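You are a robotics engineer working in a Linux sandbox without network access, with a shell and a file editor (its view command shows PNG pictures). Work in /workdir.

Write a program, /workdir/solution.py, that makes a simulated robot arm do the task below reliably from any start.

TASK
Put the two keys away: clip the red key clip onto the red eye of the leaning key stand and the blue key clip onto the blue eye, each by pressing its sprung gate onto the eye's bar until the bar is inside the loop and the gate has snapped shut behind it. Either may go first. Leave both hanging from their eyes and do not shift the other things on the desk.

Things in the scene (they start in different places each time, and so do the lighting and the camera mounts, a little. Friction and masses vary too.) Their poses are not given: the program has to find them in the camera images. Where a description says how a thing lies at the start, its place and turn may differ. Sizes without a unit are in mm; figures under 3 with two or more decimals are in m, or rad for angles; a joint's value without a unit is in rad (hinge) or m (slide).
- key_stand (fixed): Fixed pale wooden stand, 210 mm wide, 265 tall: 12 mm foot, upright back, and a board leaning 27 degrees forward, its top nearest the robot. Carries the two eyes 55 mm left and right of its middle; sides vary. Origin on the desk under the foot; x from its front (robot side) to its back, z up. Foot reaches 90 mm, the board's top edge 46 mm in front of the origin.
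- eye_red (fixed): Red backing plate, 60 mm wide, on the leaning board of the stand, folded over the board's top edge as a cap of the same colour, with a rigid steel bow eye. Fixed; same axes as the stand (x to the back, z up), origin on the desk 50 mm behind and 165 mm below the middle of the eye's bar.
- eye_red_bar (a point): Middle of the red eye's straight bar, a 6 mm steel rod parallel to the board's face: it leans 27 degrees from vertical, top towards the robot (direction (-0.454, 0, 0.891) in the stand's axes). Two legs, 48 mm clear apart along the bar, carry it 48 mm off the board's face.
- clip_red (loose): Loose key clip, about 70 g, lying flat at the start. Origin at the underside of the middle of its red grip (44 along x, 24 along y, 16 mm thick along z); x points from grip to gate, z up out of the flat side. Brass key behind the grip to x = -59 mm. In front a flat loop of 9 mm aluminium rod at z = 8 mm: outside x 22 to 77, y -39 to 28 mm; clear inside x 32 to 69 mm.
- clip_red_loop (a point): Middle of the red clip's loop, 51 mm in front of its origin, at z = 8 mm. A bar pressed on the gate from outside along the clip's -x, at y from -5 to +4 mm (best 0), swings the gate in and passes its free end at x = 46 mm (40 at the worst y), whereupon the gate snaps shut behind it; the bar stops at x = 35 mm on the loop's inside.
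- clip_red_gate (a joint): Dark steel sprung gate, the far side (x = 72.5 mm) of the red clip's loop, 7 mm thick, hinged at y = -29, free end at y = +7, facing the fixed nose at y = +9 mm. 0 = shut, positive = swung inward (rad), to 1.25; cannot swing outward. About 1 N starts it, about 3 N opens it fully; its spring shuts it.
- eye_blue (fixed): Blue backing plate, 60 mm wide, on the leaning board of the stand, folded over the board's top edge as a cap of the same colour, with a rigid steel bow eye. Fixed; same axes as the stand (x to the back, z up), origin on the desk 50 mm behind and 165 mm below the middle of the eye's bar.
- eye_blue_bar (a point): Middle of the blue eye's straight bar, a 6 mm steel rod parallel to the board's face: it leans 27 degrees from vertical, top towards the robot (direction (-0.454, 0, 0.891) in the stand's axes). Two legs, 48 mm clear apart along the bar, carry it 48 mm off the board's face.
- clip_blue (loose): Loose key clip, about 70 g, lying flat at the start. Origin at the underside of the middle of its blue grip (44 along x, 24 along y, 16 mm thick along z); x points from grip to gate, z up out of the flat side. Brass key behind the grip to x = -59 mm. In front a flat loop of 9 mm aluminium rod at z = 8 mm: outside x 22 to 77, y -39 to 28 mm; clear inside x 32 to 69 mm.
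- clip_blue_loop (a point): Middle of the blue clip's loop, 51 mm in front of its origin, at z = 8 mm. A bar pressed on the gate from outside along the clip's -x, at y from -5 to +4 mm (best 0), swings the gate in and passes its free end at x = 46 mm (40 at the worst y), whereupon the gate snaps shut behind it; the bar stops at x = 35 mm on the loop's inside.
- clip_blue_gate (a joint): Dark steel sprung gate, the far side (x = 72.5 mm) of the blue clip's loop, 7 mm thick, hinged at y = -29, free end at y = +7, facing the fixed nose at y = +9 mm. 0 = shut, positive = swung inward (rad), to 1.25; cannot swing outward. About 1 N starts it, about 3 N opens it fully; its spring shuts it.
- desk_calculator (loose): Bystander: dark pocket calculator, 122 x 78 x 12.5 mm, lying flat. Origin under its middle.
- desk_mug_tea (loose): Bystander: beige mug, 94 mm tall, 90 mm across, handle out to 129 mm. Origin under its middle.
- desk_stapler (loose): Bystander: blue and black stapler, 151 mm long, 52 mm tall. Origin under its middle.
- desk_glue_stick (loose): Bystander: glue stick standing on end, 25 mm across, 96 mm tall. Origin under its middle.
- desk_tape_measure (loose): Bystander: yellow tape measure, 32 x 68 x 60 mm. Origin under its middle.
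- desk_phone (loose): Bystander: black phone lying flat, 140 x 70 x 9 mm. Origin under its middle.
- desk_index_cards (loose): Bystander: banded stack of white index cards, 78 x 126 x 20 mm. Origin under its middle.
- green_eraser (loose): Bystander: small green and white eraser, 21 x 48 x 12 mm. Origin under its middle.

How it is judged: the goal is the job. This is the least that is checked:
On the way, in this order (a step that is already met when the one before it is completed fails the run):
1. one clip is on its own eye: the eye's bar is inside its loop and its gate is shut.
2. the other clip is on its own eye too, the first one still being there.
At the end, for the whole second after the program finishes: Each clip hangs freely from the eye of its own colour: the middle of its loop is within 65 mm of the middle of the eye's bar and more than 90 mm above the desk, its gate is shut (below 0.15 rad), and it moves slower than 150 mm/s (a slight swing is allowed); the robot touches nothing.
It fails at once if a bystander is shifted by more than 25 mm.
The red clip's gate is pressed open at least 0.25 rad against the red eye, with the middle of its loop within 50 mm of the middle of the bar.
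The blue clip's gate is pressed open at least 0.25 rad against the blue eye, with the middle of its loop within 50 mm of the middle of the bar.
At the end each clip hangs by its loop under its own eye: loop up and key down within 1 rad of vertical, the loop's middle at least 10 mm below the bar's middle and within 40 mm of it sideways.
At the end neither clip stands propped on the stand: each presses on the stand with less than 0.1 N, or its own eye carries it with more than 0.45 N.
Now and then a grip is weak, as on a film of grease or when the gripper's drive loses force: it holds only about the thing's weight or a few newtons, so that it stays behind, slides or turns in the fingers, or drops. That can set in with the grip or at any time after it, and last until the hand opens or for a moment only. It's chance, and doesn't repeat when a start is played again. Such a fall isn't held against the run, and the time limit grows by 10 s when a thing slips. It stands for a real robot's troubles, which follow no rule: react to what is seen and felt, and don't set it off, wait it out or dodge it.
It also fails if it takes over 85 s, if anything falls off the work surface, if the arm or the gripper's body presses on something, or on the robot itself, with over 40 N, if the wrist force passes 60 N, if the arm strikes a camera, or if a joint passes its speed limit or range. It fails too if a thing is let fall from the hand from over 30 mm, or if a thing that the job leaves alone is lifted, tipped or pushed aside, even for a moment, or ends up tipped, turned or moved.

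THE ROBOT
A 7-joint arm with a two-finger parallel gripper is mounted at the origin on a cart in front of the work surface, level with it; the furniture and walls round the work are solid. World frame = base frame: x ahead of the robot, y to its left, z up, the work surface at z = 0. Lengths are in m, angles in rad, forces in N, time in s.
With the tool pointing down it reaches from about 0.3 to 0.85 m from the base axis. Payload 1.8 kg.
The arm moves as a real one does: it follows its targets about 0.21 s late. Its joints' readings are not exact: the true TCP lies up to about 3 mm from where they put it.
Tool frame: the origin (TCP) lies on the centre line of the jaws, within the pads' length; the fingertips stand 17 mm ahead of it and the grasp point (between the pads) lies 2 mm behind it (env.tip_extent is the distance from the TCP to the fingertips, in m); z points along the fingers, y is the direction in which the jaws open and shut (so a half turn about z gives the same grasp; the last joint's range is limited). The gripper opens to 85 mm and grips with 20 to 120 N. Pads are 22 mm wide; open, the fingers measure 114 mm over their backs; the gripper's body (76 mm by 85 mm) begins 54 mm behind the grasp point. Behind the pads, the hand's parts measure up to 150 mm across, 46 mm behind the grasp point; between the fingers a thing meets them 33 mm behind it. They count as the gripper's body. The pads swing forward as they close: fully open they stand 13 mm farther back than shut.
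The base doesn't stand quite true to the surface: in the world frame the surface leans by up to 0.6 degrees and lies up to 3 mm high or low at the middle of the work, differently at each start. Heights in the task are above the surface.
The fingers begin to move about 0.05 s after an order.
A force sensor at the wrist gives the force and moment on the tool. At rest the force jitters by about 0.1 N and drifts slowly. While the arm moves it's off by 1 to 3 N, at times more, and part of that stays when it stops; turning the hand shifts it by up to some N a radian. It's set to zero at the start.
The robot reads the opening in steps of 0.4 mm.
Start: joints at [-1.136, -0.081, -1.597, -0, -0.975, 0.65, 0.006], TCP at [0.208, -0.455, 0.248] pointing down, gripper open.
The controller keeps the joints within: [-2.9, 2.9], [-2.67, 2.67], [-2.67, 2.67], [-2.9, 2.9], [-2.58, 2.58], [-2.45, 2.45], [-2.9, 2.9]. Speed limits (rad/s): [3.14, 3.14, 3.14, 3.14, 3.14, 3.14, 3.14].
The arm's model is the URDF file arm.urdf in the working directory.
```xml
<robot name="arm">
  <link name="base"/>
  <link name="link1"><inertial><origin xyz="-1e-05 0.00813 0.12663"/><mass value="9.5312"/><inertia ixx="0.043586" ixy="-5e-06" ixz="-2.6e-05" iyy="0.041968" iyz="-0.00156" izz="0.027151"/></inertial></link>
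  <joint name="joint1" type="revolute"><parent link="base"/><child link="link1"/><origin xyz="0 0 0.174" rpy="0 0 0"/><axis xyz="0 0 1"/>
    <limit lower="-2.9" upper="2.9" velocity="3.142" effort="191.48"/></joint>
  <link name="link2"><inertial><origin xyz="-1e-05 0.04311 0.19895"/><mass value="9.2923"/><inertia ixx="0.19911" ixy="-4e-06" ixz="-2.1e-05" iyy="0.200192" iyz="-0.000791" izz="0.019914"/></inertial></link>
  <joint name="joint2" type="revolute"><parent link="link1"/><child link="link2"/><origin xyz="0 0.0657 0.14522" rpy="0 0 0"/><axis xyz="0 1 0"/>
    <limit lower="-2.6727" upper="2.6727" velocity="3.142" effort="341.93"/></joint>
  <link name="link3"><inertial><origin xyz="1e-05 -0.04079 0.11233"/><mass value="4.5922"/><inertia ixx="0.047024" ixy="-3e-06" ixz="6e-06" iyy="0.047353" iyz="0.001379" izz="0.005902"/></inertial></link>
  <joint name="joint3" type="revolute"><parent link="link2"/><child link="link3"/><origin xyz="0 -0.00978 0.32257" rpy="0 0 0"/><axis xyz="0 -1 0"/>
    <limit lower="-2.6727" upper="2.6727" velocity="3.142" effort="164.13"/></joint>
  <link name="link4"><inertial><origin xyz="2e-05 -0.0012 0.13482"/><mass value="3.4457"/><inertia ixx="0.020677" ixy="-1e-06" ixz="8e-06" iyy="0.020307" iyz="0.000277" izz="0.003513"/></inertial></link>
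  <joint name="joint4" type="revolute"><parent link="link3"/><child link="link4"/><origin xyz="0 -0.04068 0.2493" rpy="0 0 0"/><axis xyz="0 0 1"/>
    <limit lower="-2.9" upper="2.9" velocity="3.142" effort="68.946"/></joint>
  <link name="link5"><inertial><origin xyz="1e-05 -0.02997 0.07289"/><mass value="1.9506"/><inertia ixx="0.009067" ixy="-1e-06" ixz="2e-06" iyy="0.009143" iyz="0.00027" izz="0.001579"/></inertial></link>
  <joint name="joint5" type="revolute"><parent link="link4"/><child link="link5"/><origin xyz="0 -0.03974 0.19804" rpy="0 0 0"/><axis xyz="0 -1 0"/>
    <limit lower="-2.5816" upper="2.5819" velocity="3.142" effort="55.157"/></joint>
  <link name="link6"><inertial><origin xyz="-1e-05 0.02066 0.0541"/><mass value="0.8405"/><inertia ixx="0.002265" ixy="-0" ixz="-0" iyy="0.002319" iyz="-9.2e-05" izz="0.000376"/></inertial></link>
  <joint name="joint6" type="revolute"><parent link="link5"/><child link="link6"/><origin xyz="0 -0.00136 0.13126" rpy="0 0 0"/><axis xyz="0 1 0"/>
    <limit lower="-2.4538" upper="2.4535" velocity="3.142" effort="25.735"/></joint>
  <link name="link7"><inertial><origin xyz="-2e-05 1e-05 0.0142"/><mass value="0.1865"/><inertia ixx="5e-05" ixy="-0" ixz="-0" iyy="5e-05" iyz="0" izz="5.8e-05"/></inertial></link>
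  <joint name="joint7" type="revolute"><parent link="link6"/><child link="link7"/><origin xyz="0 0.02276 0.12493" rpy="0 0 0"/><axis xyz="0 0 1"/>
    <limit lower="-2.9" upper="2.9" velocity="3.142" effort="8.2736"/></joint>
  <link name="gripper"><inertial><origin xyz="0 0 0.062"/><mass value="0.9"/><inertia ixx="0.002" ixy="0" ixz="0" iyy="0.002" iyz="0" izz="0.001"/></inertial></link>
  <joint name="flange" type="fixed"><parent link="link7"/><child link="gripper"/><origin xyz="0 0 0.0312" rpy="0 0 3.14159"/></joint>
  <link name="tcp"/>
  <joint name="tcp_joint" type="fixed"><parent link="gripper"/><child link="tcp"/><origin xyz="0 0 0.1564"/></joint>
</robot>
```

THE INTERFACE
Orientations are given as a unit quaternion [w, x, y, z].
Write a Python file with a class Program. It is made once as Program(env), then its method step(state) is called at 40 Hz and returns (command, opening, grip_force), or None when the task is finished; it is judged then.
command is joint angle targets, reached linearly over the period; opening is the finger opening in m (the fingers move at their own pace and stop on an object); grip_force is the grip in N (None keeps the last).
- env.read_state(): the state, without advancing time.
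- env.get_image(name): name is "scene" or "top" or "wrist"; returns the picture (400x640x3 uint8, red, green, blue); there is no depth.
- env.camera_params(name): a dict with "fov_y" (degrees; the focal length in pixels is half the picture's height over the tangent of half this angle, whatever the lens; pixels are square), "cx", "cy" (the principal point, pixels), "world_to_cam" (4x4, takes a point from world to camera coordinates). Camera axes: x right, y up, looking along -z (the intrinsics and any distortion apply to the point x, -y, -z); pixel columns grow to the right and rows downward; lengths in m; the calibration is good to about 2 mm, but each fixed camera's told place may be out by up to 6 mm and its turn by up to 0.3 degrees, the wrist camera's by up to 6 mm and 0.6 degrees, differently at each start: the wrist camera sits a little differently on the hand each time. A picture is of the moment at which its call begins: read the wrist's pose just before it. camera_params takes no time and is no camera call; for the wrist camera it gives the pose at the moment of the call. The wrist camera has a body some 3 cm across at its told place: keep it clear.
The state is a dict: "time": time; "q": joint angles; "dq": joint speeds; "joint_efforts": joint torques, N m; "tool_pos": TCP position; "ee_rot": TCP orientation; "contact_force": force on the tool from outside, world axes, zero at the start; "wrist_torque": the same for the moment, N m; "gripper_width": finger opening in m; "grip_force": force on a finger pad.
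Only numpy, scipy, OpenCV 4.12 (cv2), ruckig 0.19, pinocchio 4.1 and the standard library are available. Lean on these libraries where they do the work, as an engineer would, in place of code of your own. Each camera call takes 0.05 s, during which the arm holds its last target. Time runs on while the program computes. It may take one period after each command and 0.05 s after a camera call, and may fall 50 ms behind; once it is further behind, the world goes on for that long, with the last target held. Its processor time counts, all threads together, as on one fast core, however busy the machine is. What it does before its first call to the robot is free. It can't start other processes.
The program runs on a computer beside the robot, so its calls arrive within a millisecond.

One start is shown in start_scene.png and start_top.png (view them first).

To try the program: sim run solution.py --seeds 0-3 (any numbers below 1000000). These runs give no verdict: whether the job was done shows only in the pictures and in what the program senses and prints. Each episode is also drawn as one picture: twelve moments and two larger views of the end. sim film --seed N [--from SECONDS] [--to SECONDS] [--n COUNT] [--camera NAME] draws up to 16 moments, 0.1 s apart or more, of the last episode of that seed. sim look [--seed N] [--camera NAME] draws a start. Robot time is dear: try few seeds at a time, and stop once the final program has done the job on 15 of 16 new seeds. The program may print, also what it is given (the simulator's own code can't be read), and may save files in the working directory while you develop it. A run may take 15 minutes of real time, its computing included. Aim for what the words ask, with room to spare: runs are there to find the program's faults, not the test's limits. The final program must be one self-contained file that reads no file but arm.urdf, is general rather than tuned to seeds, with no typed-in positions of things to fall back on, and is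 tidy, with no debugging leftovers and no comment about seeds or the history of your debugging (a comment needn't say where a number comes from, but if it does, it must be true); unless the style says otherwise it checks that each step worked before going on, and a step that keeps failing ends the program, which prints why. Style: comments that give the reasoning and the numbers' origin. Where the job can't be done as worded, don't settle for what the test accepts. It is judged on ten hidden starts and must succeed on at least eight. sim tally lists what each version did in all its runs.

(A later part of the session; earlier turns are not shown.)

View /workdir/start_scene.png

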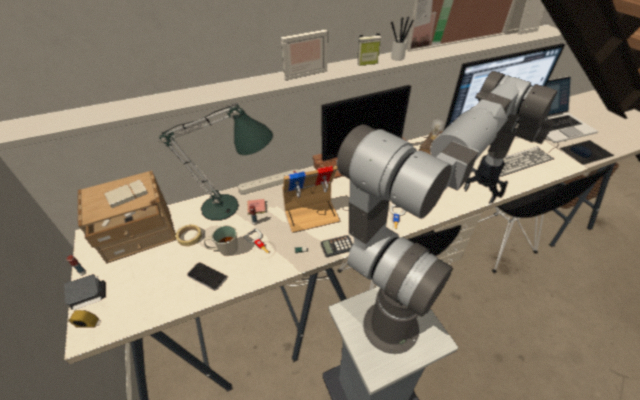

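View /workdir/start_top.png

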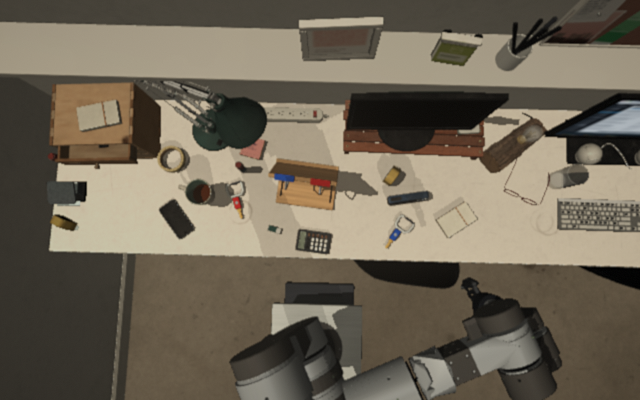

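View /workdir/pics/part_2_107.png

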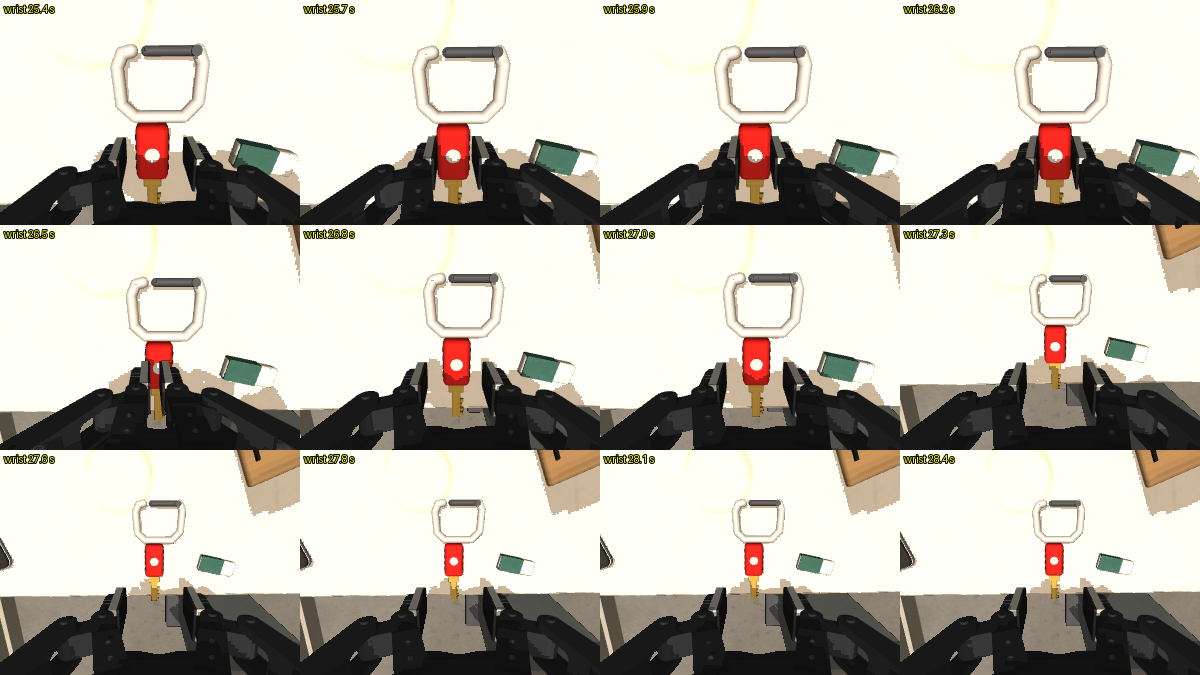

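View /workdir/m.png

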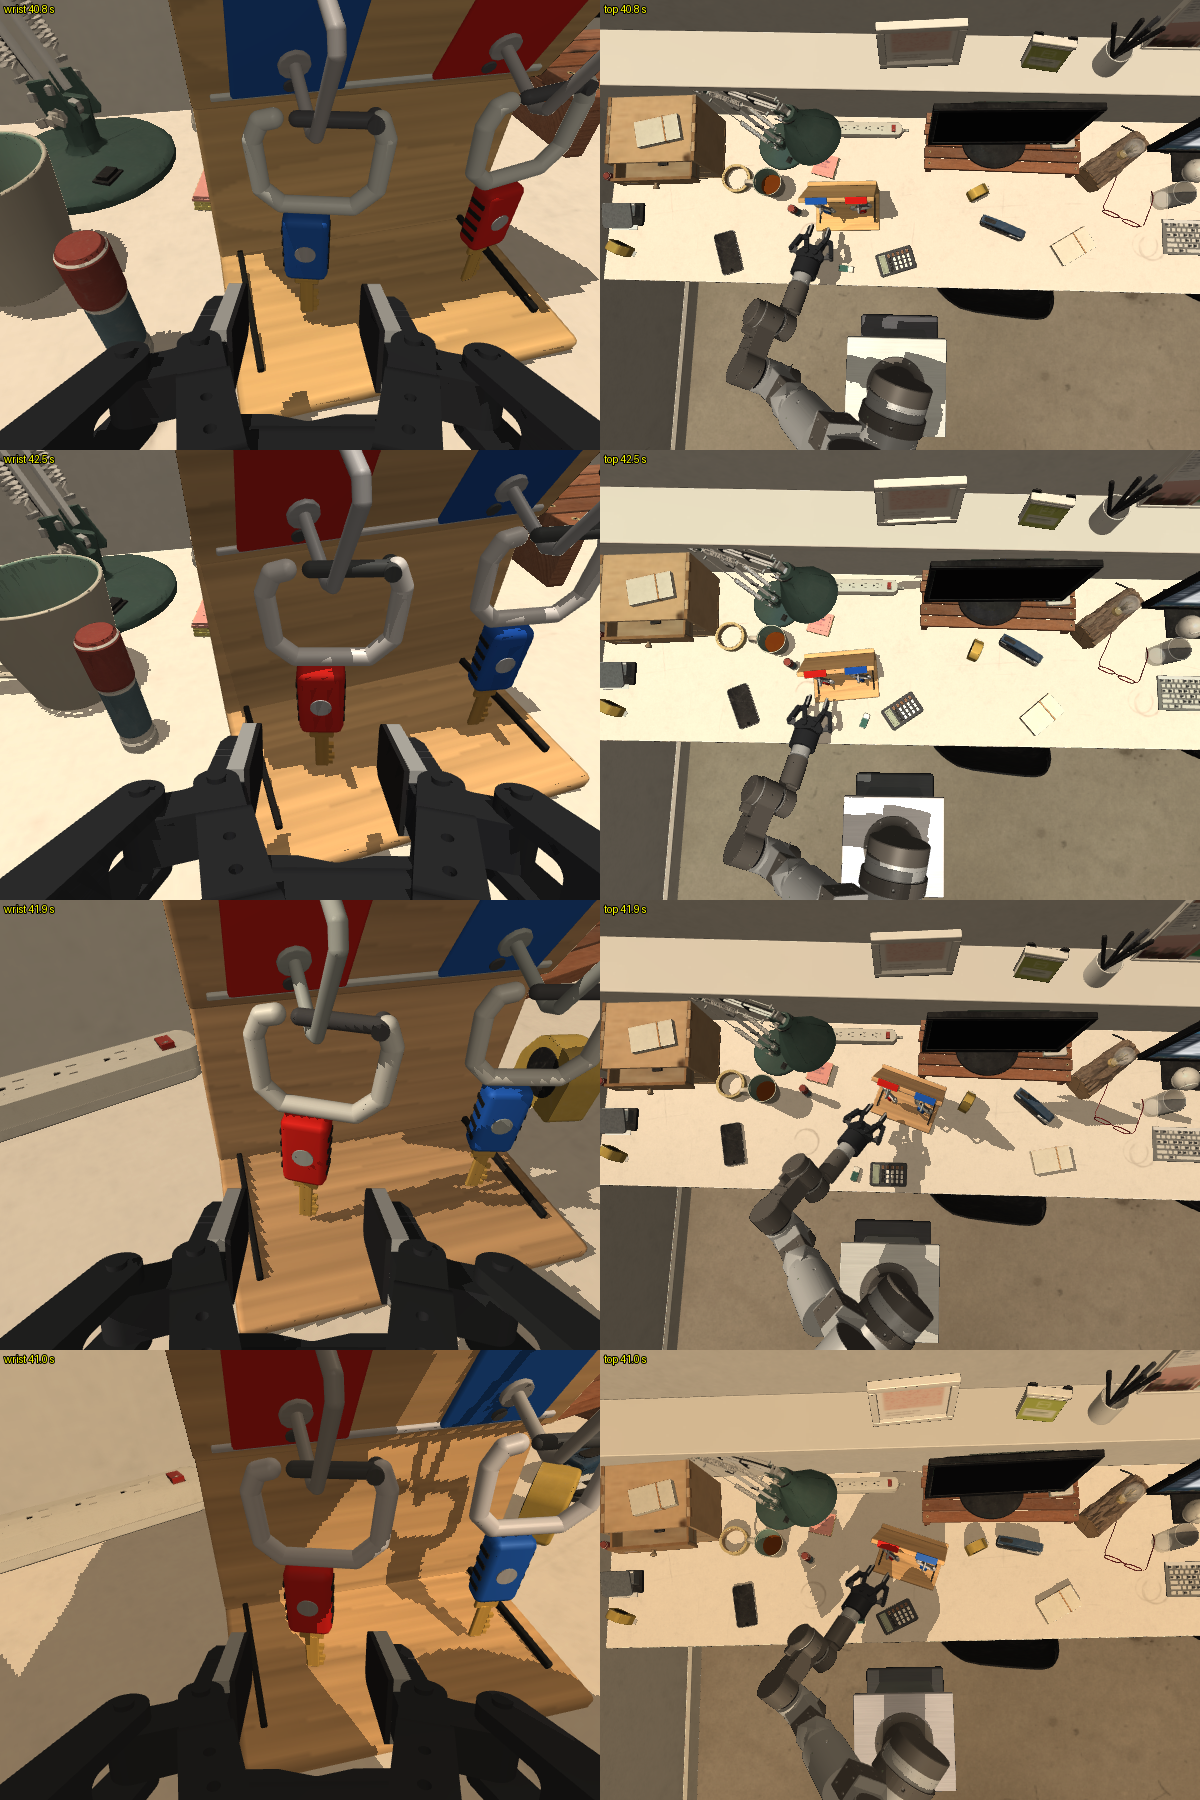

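```bash
cd /workdir && sim run solution.py --seeds 112-115 2>&1 | tail -40; python3 -c "
import cv2,numpy as np,glob
cv2.imwrite('m.png',np.vstack([cv2.imread(glob.glob(f'pics/film_*_{s}.png')[0])[675:] for s in range(112,116)]))"
```

View /workdir/m.png

```text
seed 112: ran (40.68 s)
  peaks (forces smoothed over 0.04 s; joint_speed as a share of its limit): {'wrist_N': 10.76, 'joint_speed': 0.45}
  printed:
    Both clips hang on their eyes at 39.3 s.
seed 113: ran (42.0 s)
  peaks (forces smoothed over 0.04 s; joint_speed as a share of its limit): {'wrist_N': 10.54, 'joint_speed': 0.45}
  printed:
    Both clips hang on their eyes at 40.6 s.
seed 114: ran (42.2 s, 0.05 s of it while the program computed)
  peaks (forces smoothed over 0.04 s; joint_speed as a share of its limit): {'wrist_N': 10.89, 'joint_speed': 0.45}
  printed:
    Both clips hang on their eyes at 40.9 s.
seed 115: ran (39.35 s)
  peaks (forces smoothed over 0.04 s; joint_speed as a share of its limit): {'wrist_N': 12.39, 'joint_speed': 0.45}
  printed:
    Both clips hang on their eyes at 38.0 s.
seed 112 drawn, picture: /workdir/pics/film_32_112.png
seed 113 drawn, picture: /workdir/pics/film_32_113.png
seed 114 drawn, picture: /workdir/pics/film_32_114.png
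seed 115 drawn, picture: /workdir/pics/film_32_115.png
4 run
```

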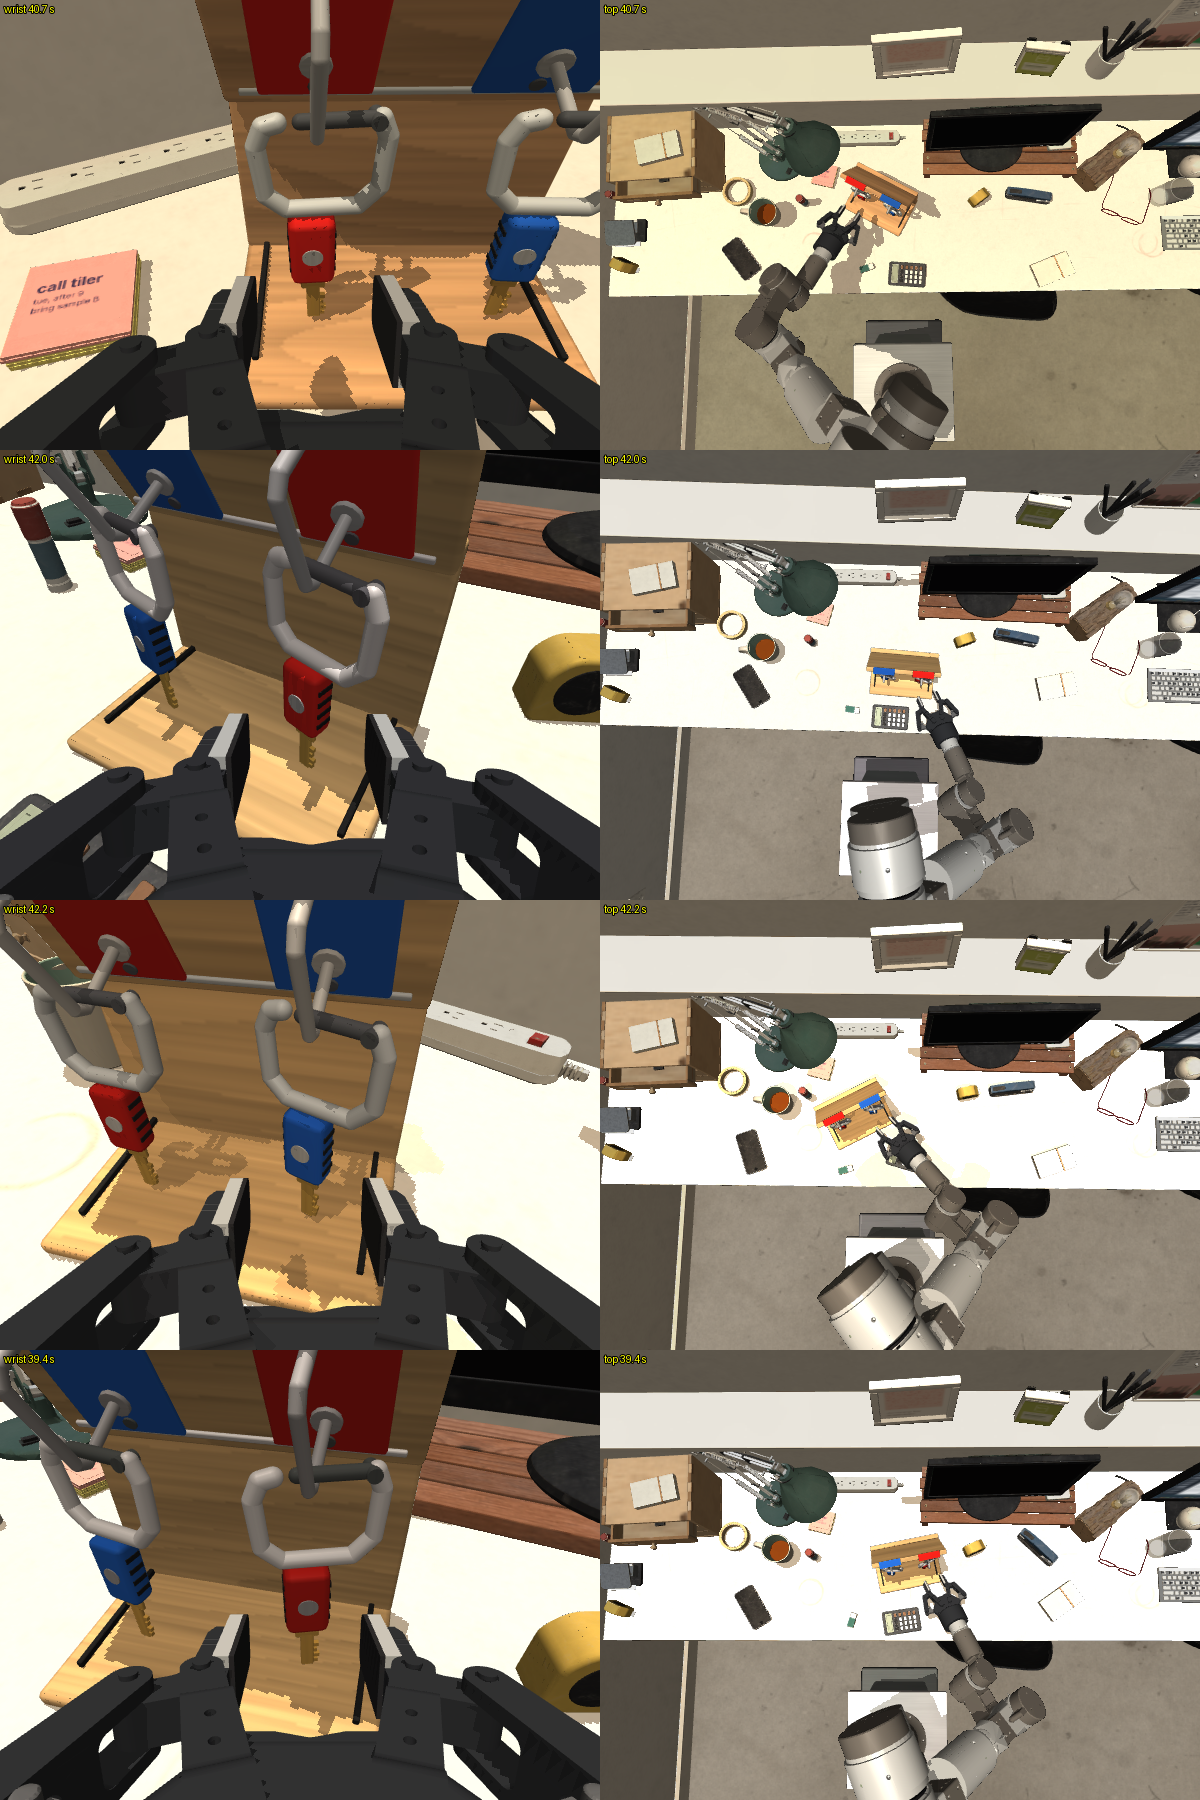

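```bash
cd /workdir && for s in $(seq 100 115); do sim film --seed $s --n 2 --camera top | tail -1; done > /tmp/films.txt; cat /tmp/films.txt | head -3; python3 -c "
import cv2
print(cv2.imread(open('/tmp/films.txt').readline().split()[-1]).shape)"; sim tally; md5sum solution.py
```

```text
picture: /workdir/pics/part_3_100.png
picture: /workdir/pics/part_4_101.png
picture: /workdir/pics/part_5_102.png
(450, 1200, 3)
version 1, dev/p0.py: 1 runs, on seeds 1; peak wrist force 1 N, highest fall 0 mm, largest shift of a thing to be left alone 0 mm
version 2, dev/p1.py: 1 runs, on seeds 1; peak wrist force 6 N, highest fall 0 mm, largest shift of a thing to be left alone 0 mm
version 3, dev/p2.py: 1 runs, on seeds 1; peak wrist force 1 N, highest fall 0 mm, largest shift of a thing to be left alone 0 mm
version 4, dev/run.py: 1 runs, on seeds 1; peak wrist force 9 N, highest fall 2 mm, largest shift of a thing to be left alone 0 mm
version 5, dev/run.py: 4 runs, on seeds 23,29,36,71; peak wrist force 12 N, highest fall 2 mm, largest shift of a thing to be left alone 0 mm
version 6, dev/run.py: 3 runs, on seeds 27,55,71; peak wrist force 12 N, highest fall 2 mm, largest shift of a thing to be left alone 0 mm
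version 7, dev/run.py: 1 runs, on seeds 2; peak wrist force 15 N, highest fall 84 mm, largest shift of a thing to be left alone 0 mm
version 8, dev/run.py: 1 runs, on seeds 3; peak wrist force 13 N, highest fall 87 mm, largest shift of a thing to be left alone 8 mm
version 9, dev/run.py: 1 runs, on seeds 4; peak wrist force 11 N, highest fall 2 mm, largest shift of a thing to be left alone 0 mm
version 10, dev/run.py: 1 runs, on seeds 5; peak wrist force 12 N, highest fall 23 mm, largest shift of a thing to be left alone 0 mm
version 11, dev/run.py: 1 runs, on seeds 6; peak wrist force 21 N, highest fall 17 mm, largest shift of a thing to be left alone 0 mm
version 12, solution.py as it stands: 16 runs, on seeds 100-115; peak wrist force 15 N, highest fall 2 mm, largest shift of a thing to be left alone 0 mm
186a3e86ac9ce744c02cf44ae12a4ac4  solution.py
```

```bash
cd /workdir && f=$(sim film --seed 3 --n 2 --camera top | tail -1 | awk '{print $NF}'); python3 -c "
import cv2,numpy as np
a=cv2.imread('$f'); l,r=a[:,:600],a[:,600:]
c=lambda x: cv2.resize(x[140:330,100:500],None,fx=3,fy=3,interpolation=cv2.INTER_CUBIC)
cv2.imwrite('m.png',np.vstack([c(l),c(r),c(cv2.absdiff(l,r))]))"; ls pics | grep _3.png; cat dev/inj.py | head -60
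```

View /workdir/m.png

```text
film_13_3.png
look_3.png
part_19_3.png
_P2=Program
class Program(_P2):
    # FAULTS: list of (phase, occurrence, delay, extra opening, duration)
    def __init__(s,env): super().__init__(env); s.cnt={}; s.ev=[]
    def mark(s,n):
        s.cnt[n]=s.cnt.get(n,0)+1
        for p,k,d,x,T in FAULTS:
            if p==n and k==s.cnt[n]:
                if p=='off': s.stand.board=s.stand.board@shift(y=x)
                else: s.ev.append((s.state['time']+d,s.state['time']+d+T,x))
    def hook(s,c):
        s.mark('hook'); s.mark('off')
        for p,k,d,x,T in FAULTS:
            if p=='droop' and k==s.cnt['hook']:
                g=s.grasp; h0=s.aim@shift(z=.026); yield from s.move(h0,speed=.05); yield from s.settle(); s.grasp=None; s.opening=OPEN; yield from s.wait(.3)
                ctr=h0@shift(z=.014); yield from s.move(ctr@pose(rot('y',x))@shift(z=-.017)); yield from s.settle(); s.opening=0.; yield from s.wait(.5)
                yield from s.move(shift(z=.1)@s.aim,s.way_out[0]); s.grasp=g
        yield from super().hook(c)
    def hang(s,c,last): s.mark('hang'); yield from super().hang(c,last)
    def follow(s,*a,**k):
        if k.get('speed')==.035: s.mark('press')
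        return (yield from super().follow(*a,**k))
    def step(s,st):
        r=super().step(st)
        for a,b,x in s.ev:
            if r and a<=st['time']<b and r[1]==0: r=(r[0],.024+x,r[2])
        return r
```

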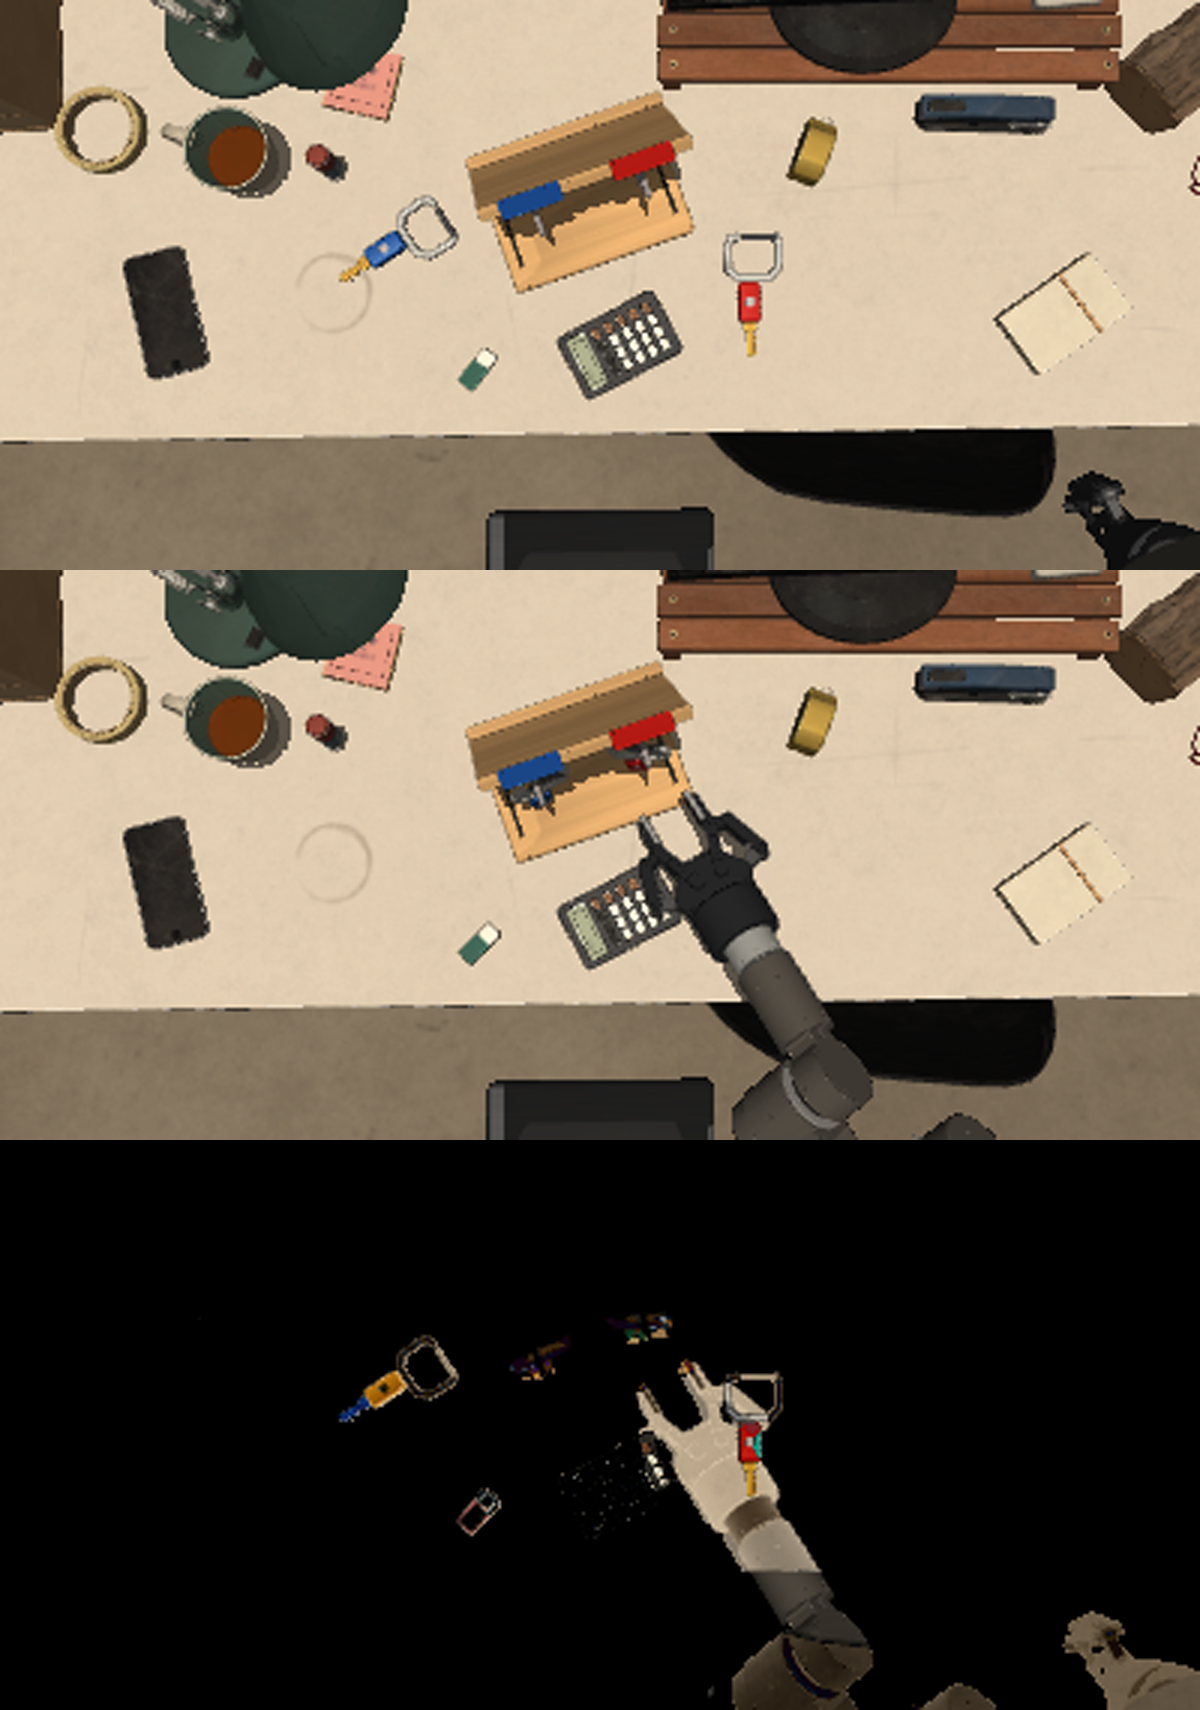

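```bash
cd /workdir && f=$(sim film --seed 3 --from 7.5 --to 16.5 --n 16 --camera wrist | tail -1 | awk '{print $NF}'); cp $f m.png
```

View /workdir/m.png

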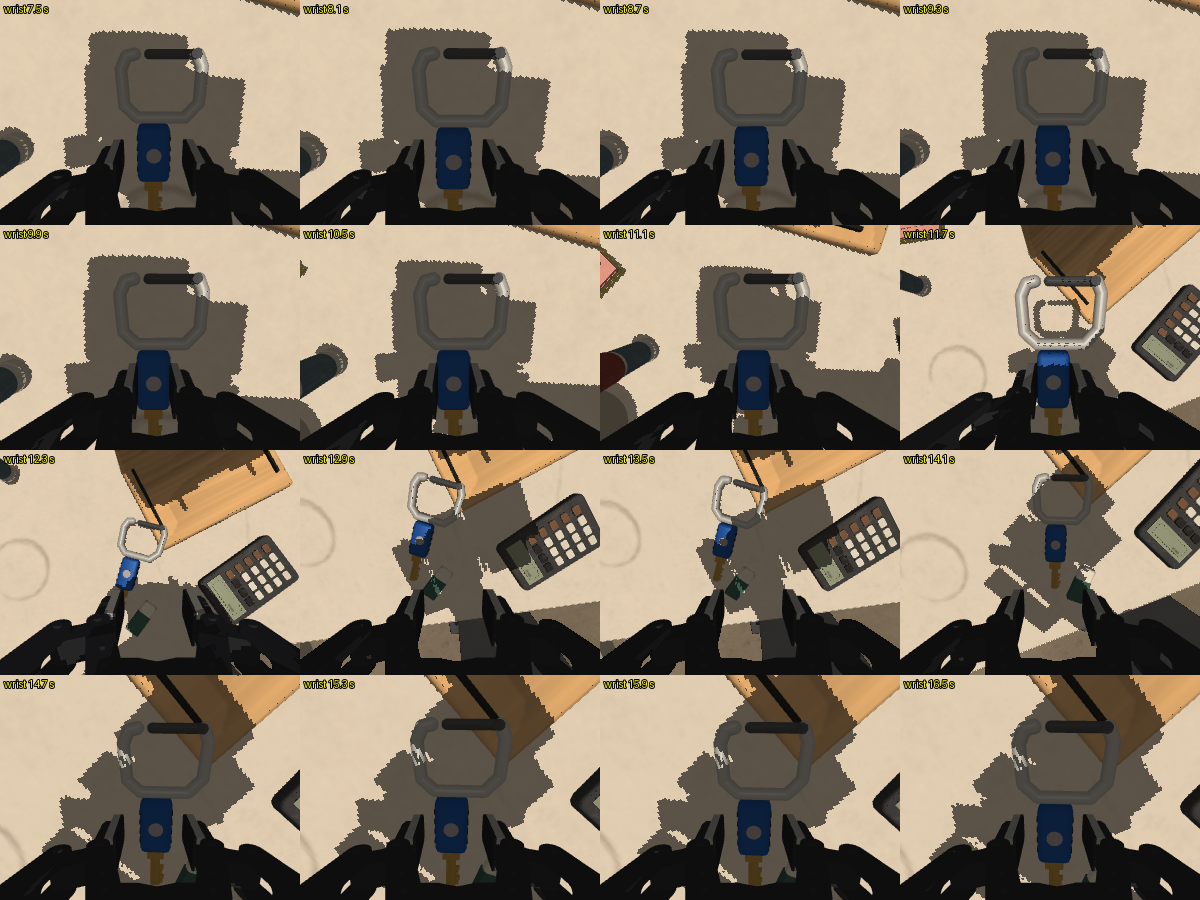

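```bash
cd /workdir && f=$(sim film --seed 3 --from 0 --to 45 --n 16 --camera top | tail -1 | awk '{print $NF}'); g=$(sim film --seed 3 --from 17 --to 29 --n 16 --camera wrist | tail -1 | awk '{print $NF}'); python3 -c "
import cv2,numpy as np
a=cv2.imread('$f'); t=[a[r*225:(r+1)*225,c*300:(c+1)*300] for r in range(4) for c in range(4)]
t=[cv2.resize(x[95:155,100:180],(300,225),interpolation=cv2.INTER_CUBIC) for x in t]
cv2.imwrite('m.png',np.vstack([np.hstack(t[r*4:r*4+4]) for r in range(4)]+[cv2.imread('$g')]))"
```

View /workdir/m.png

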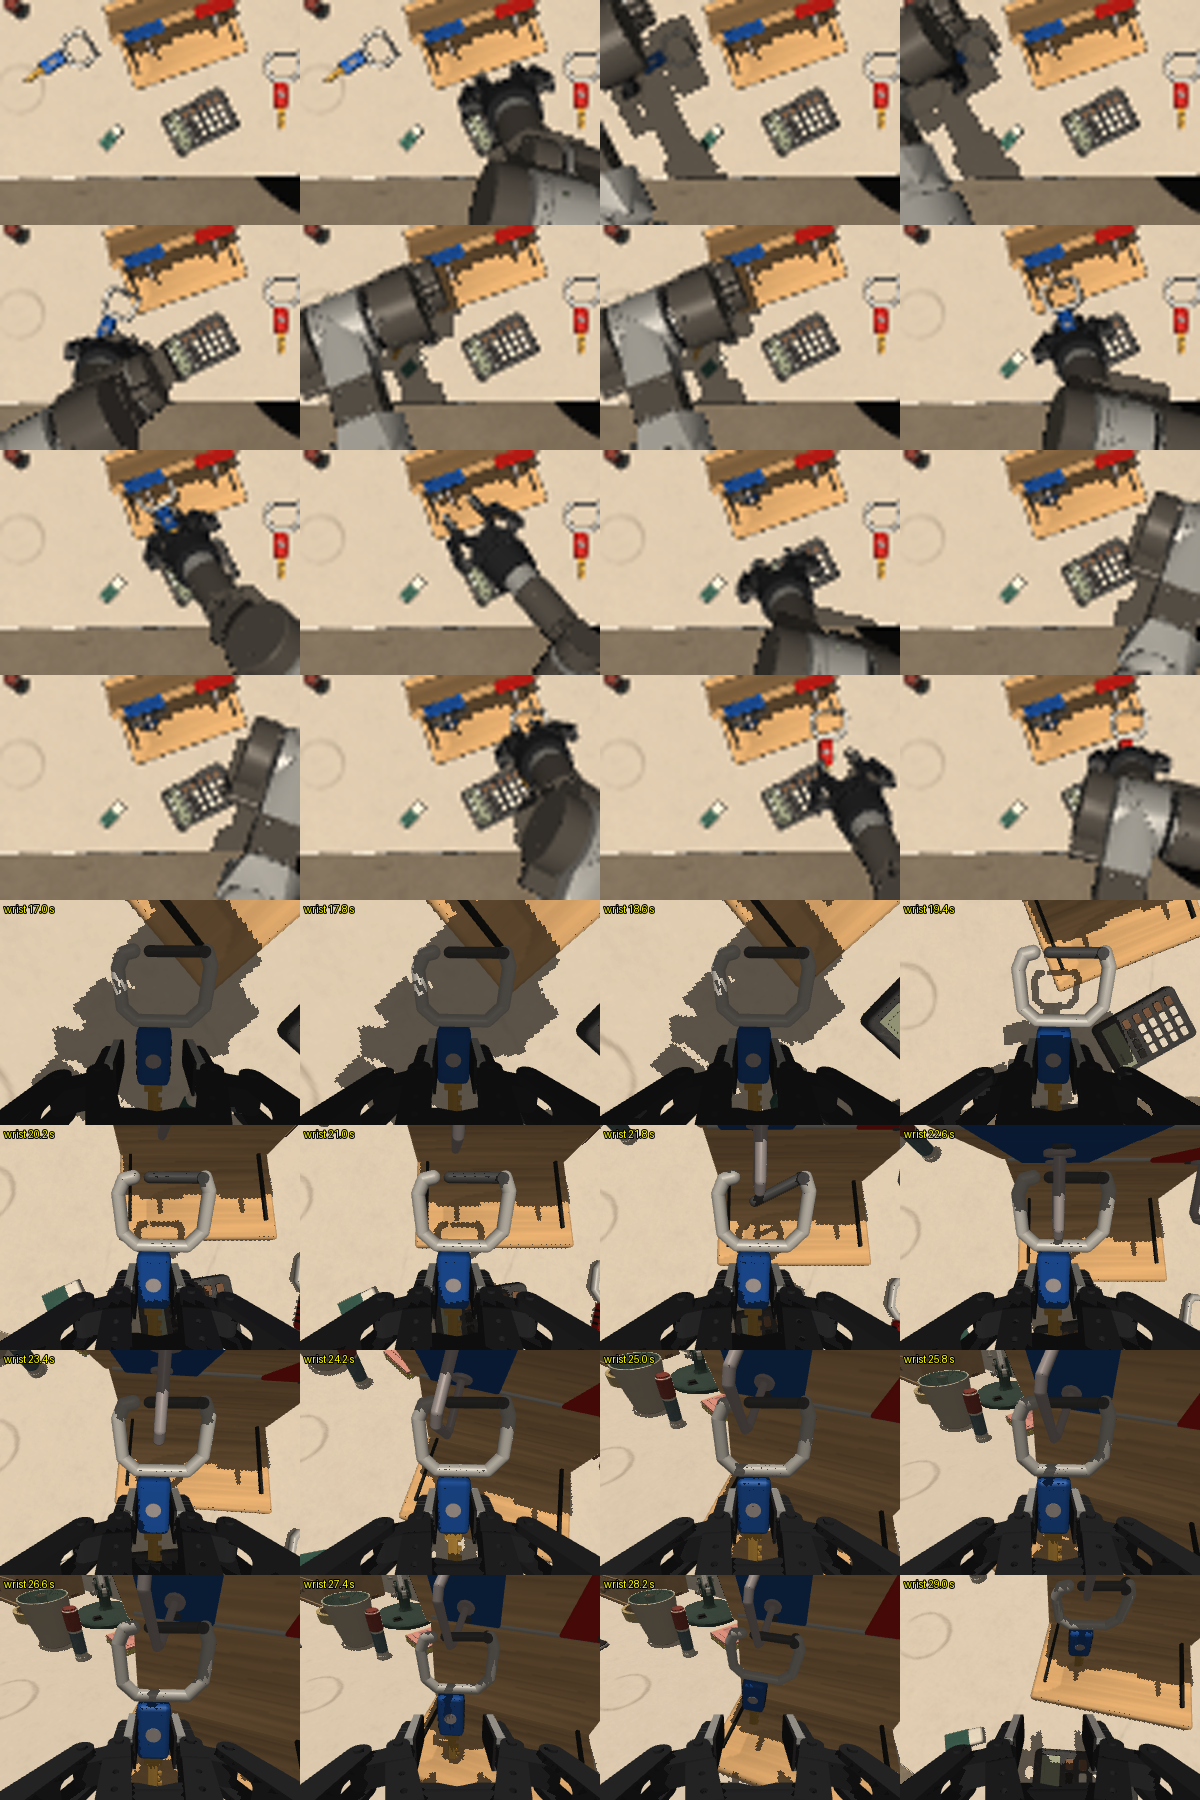

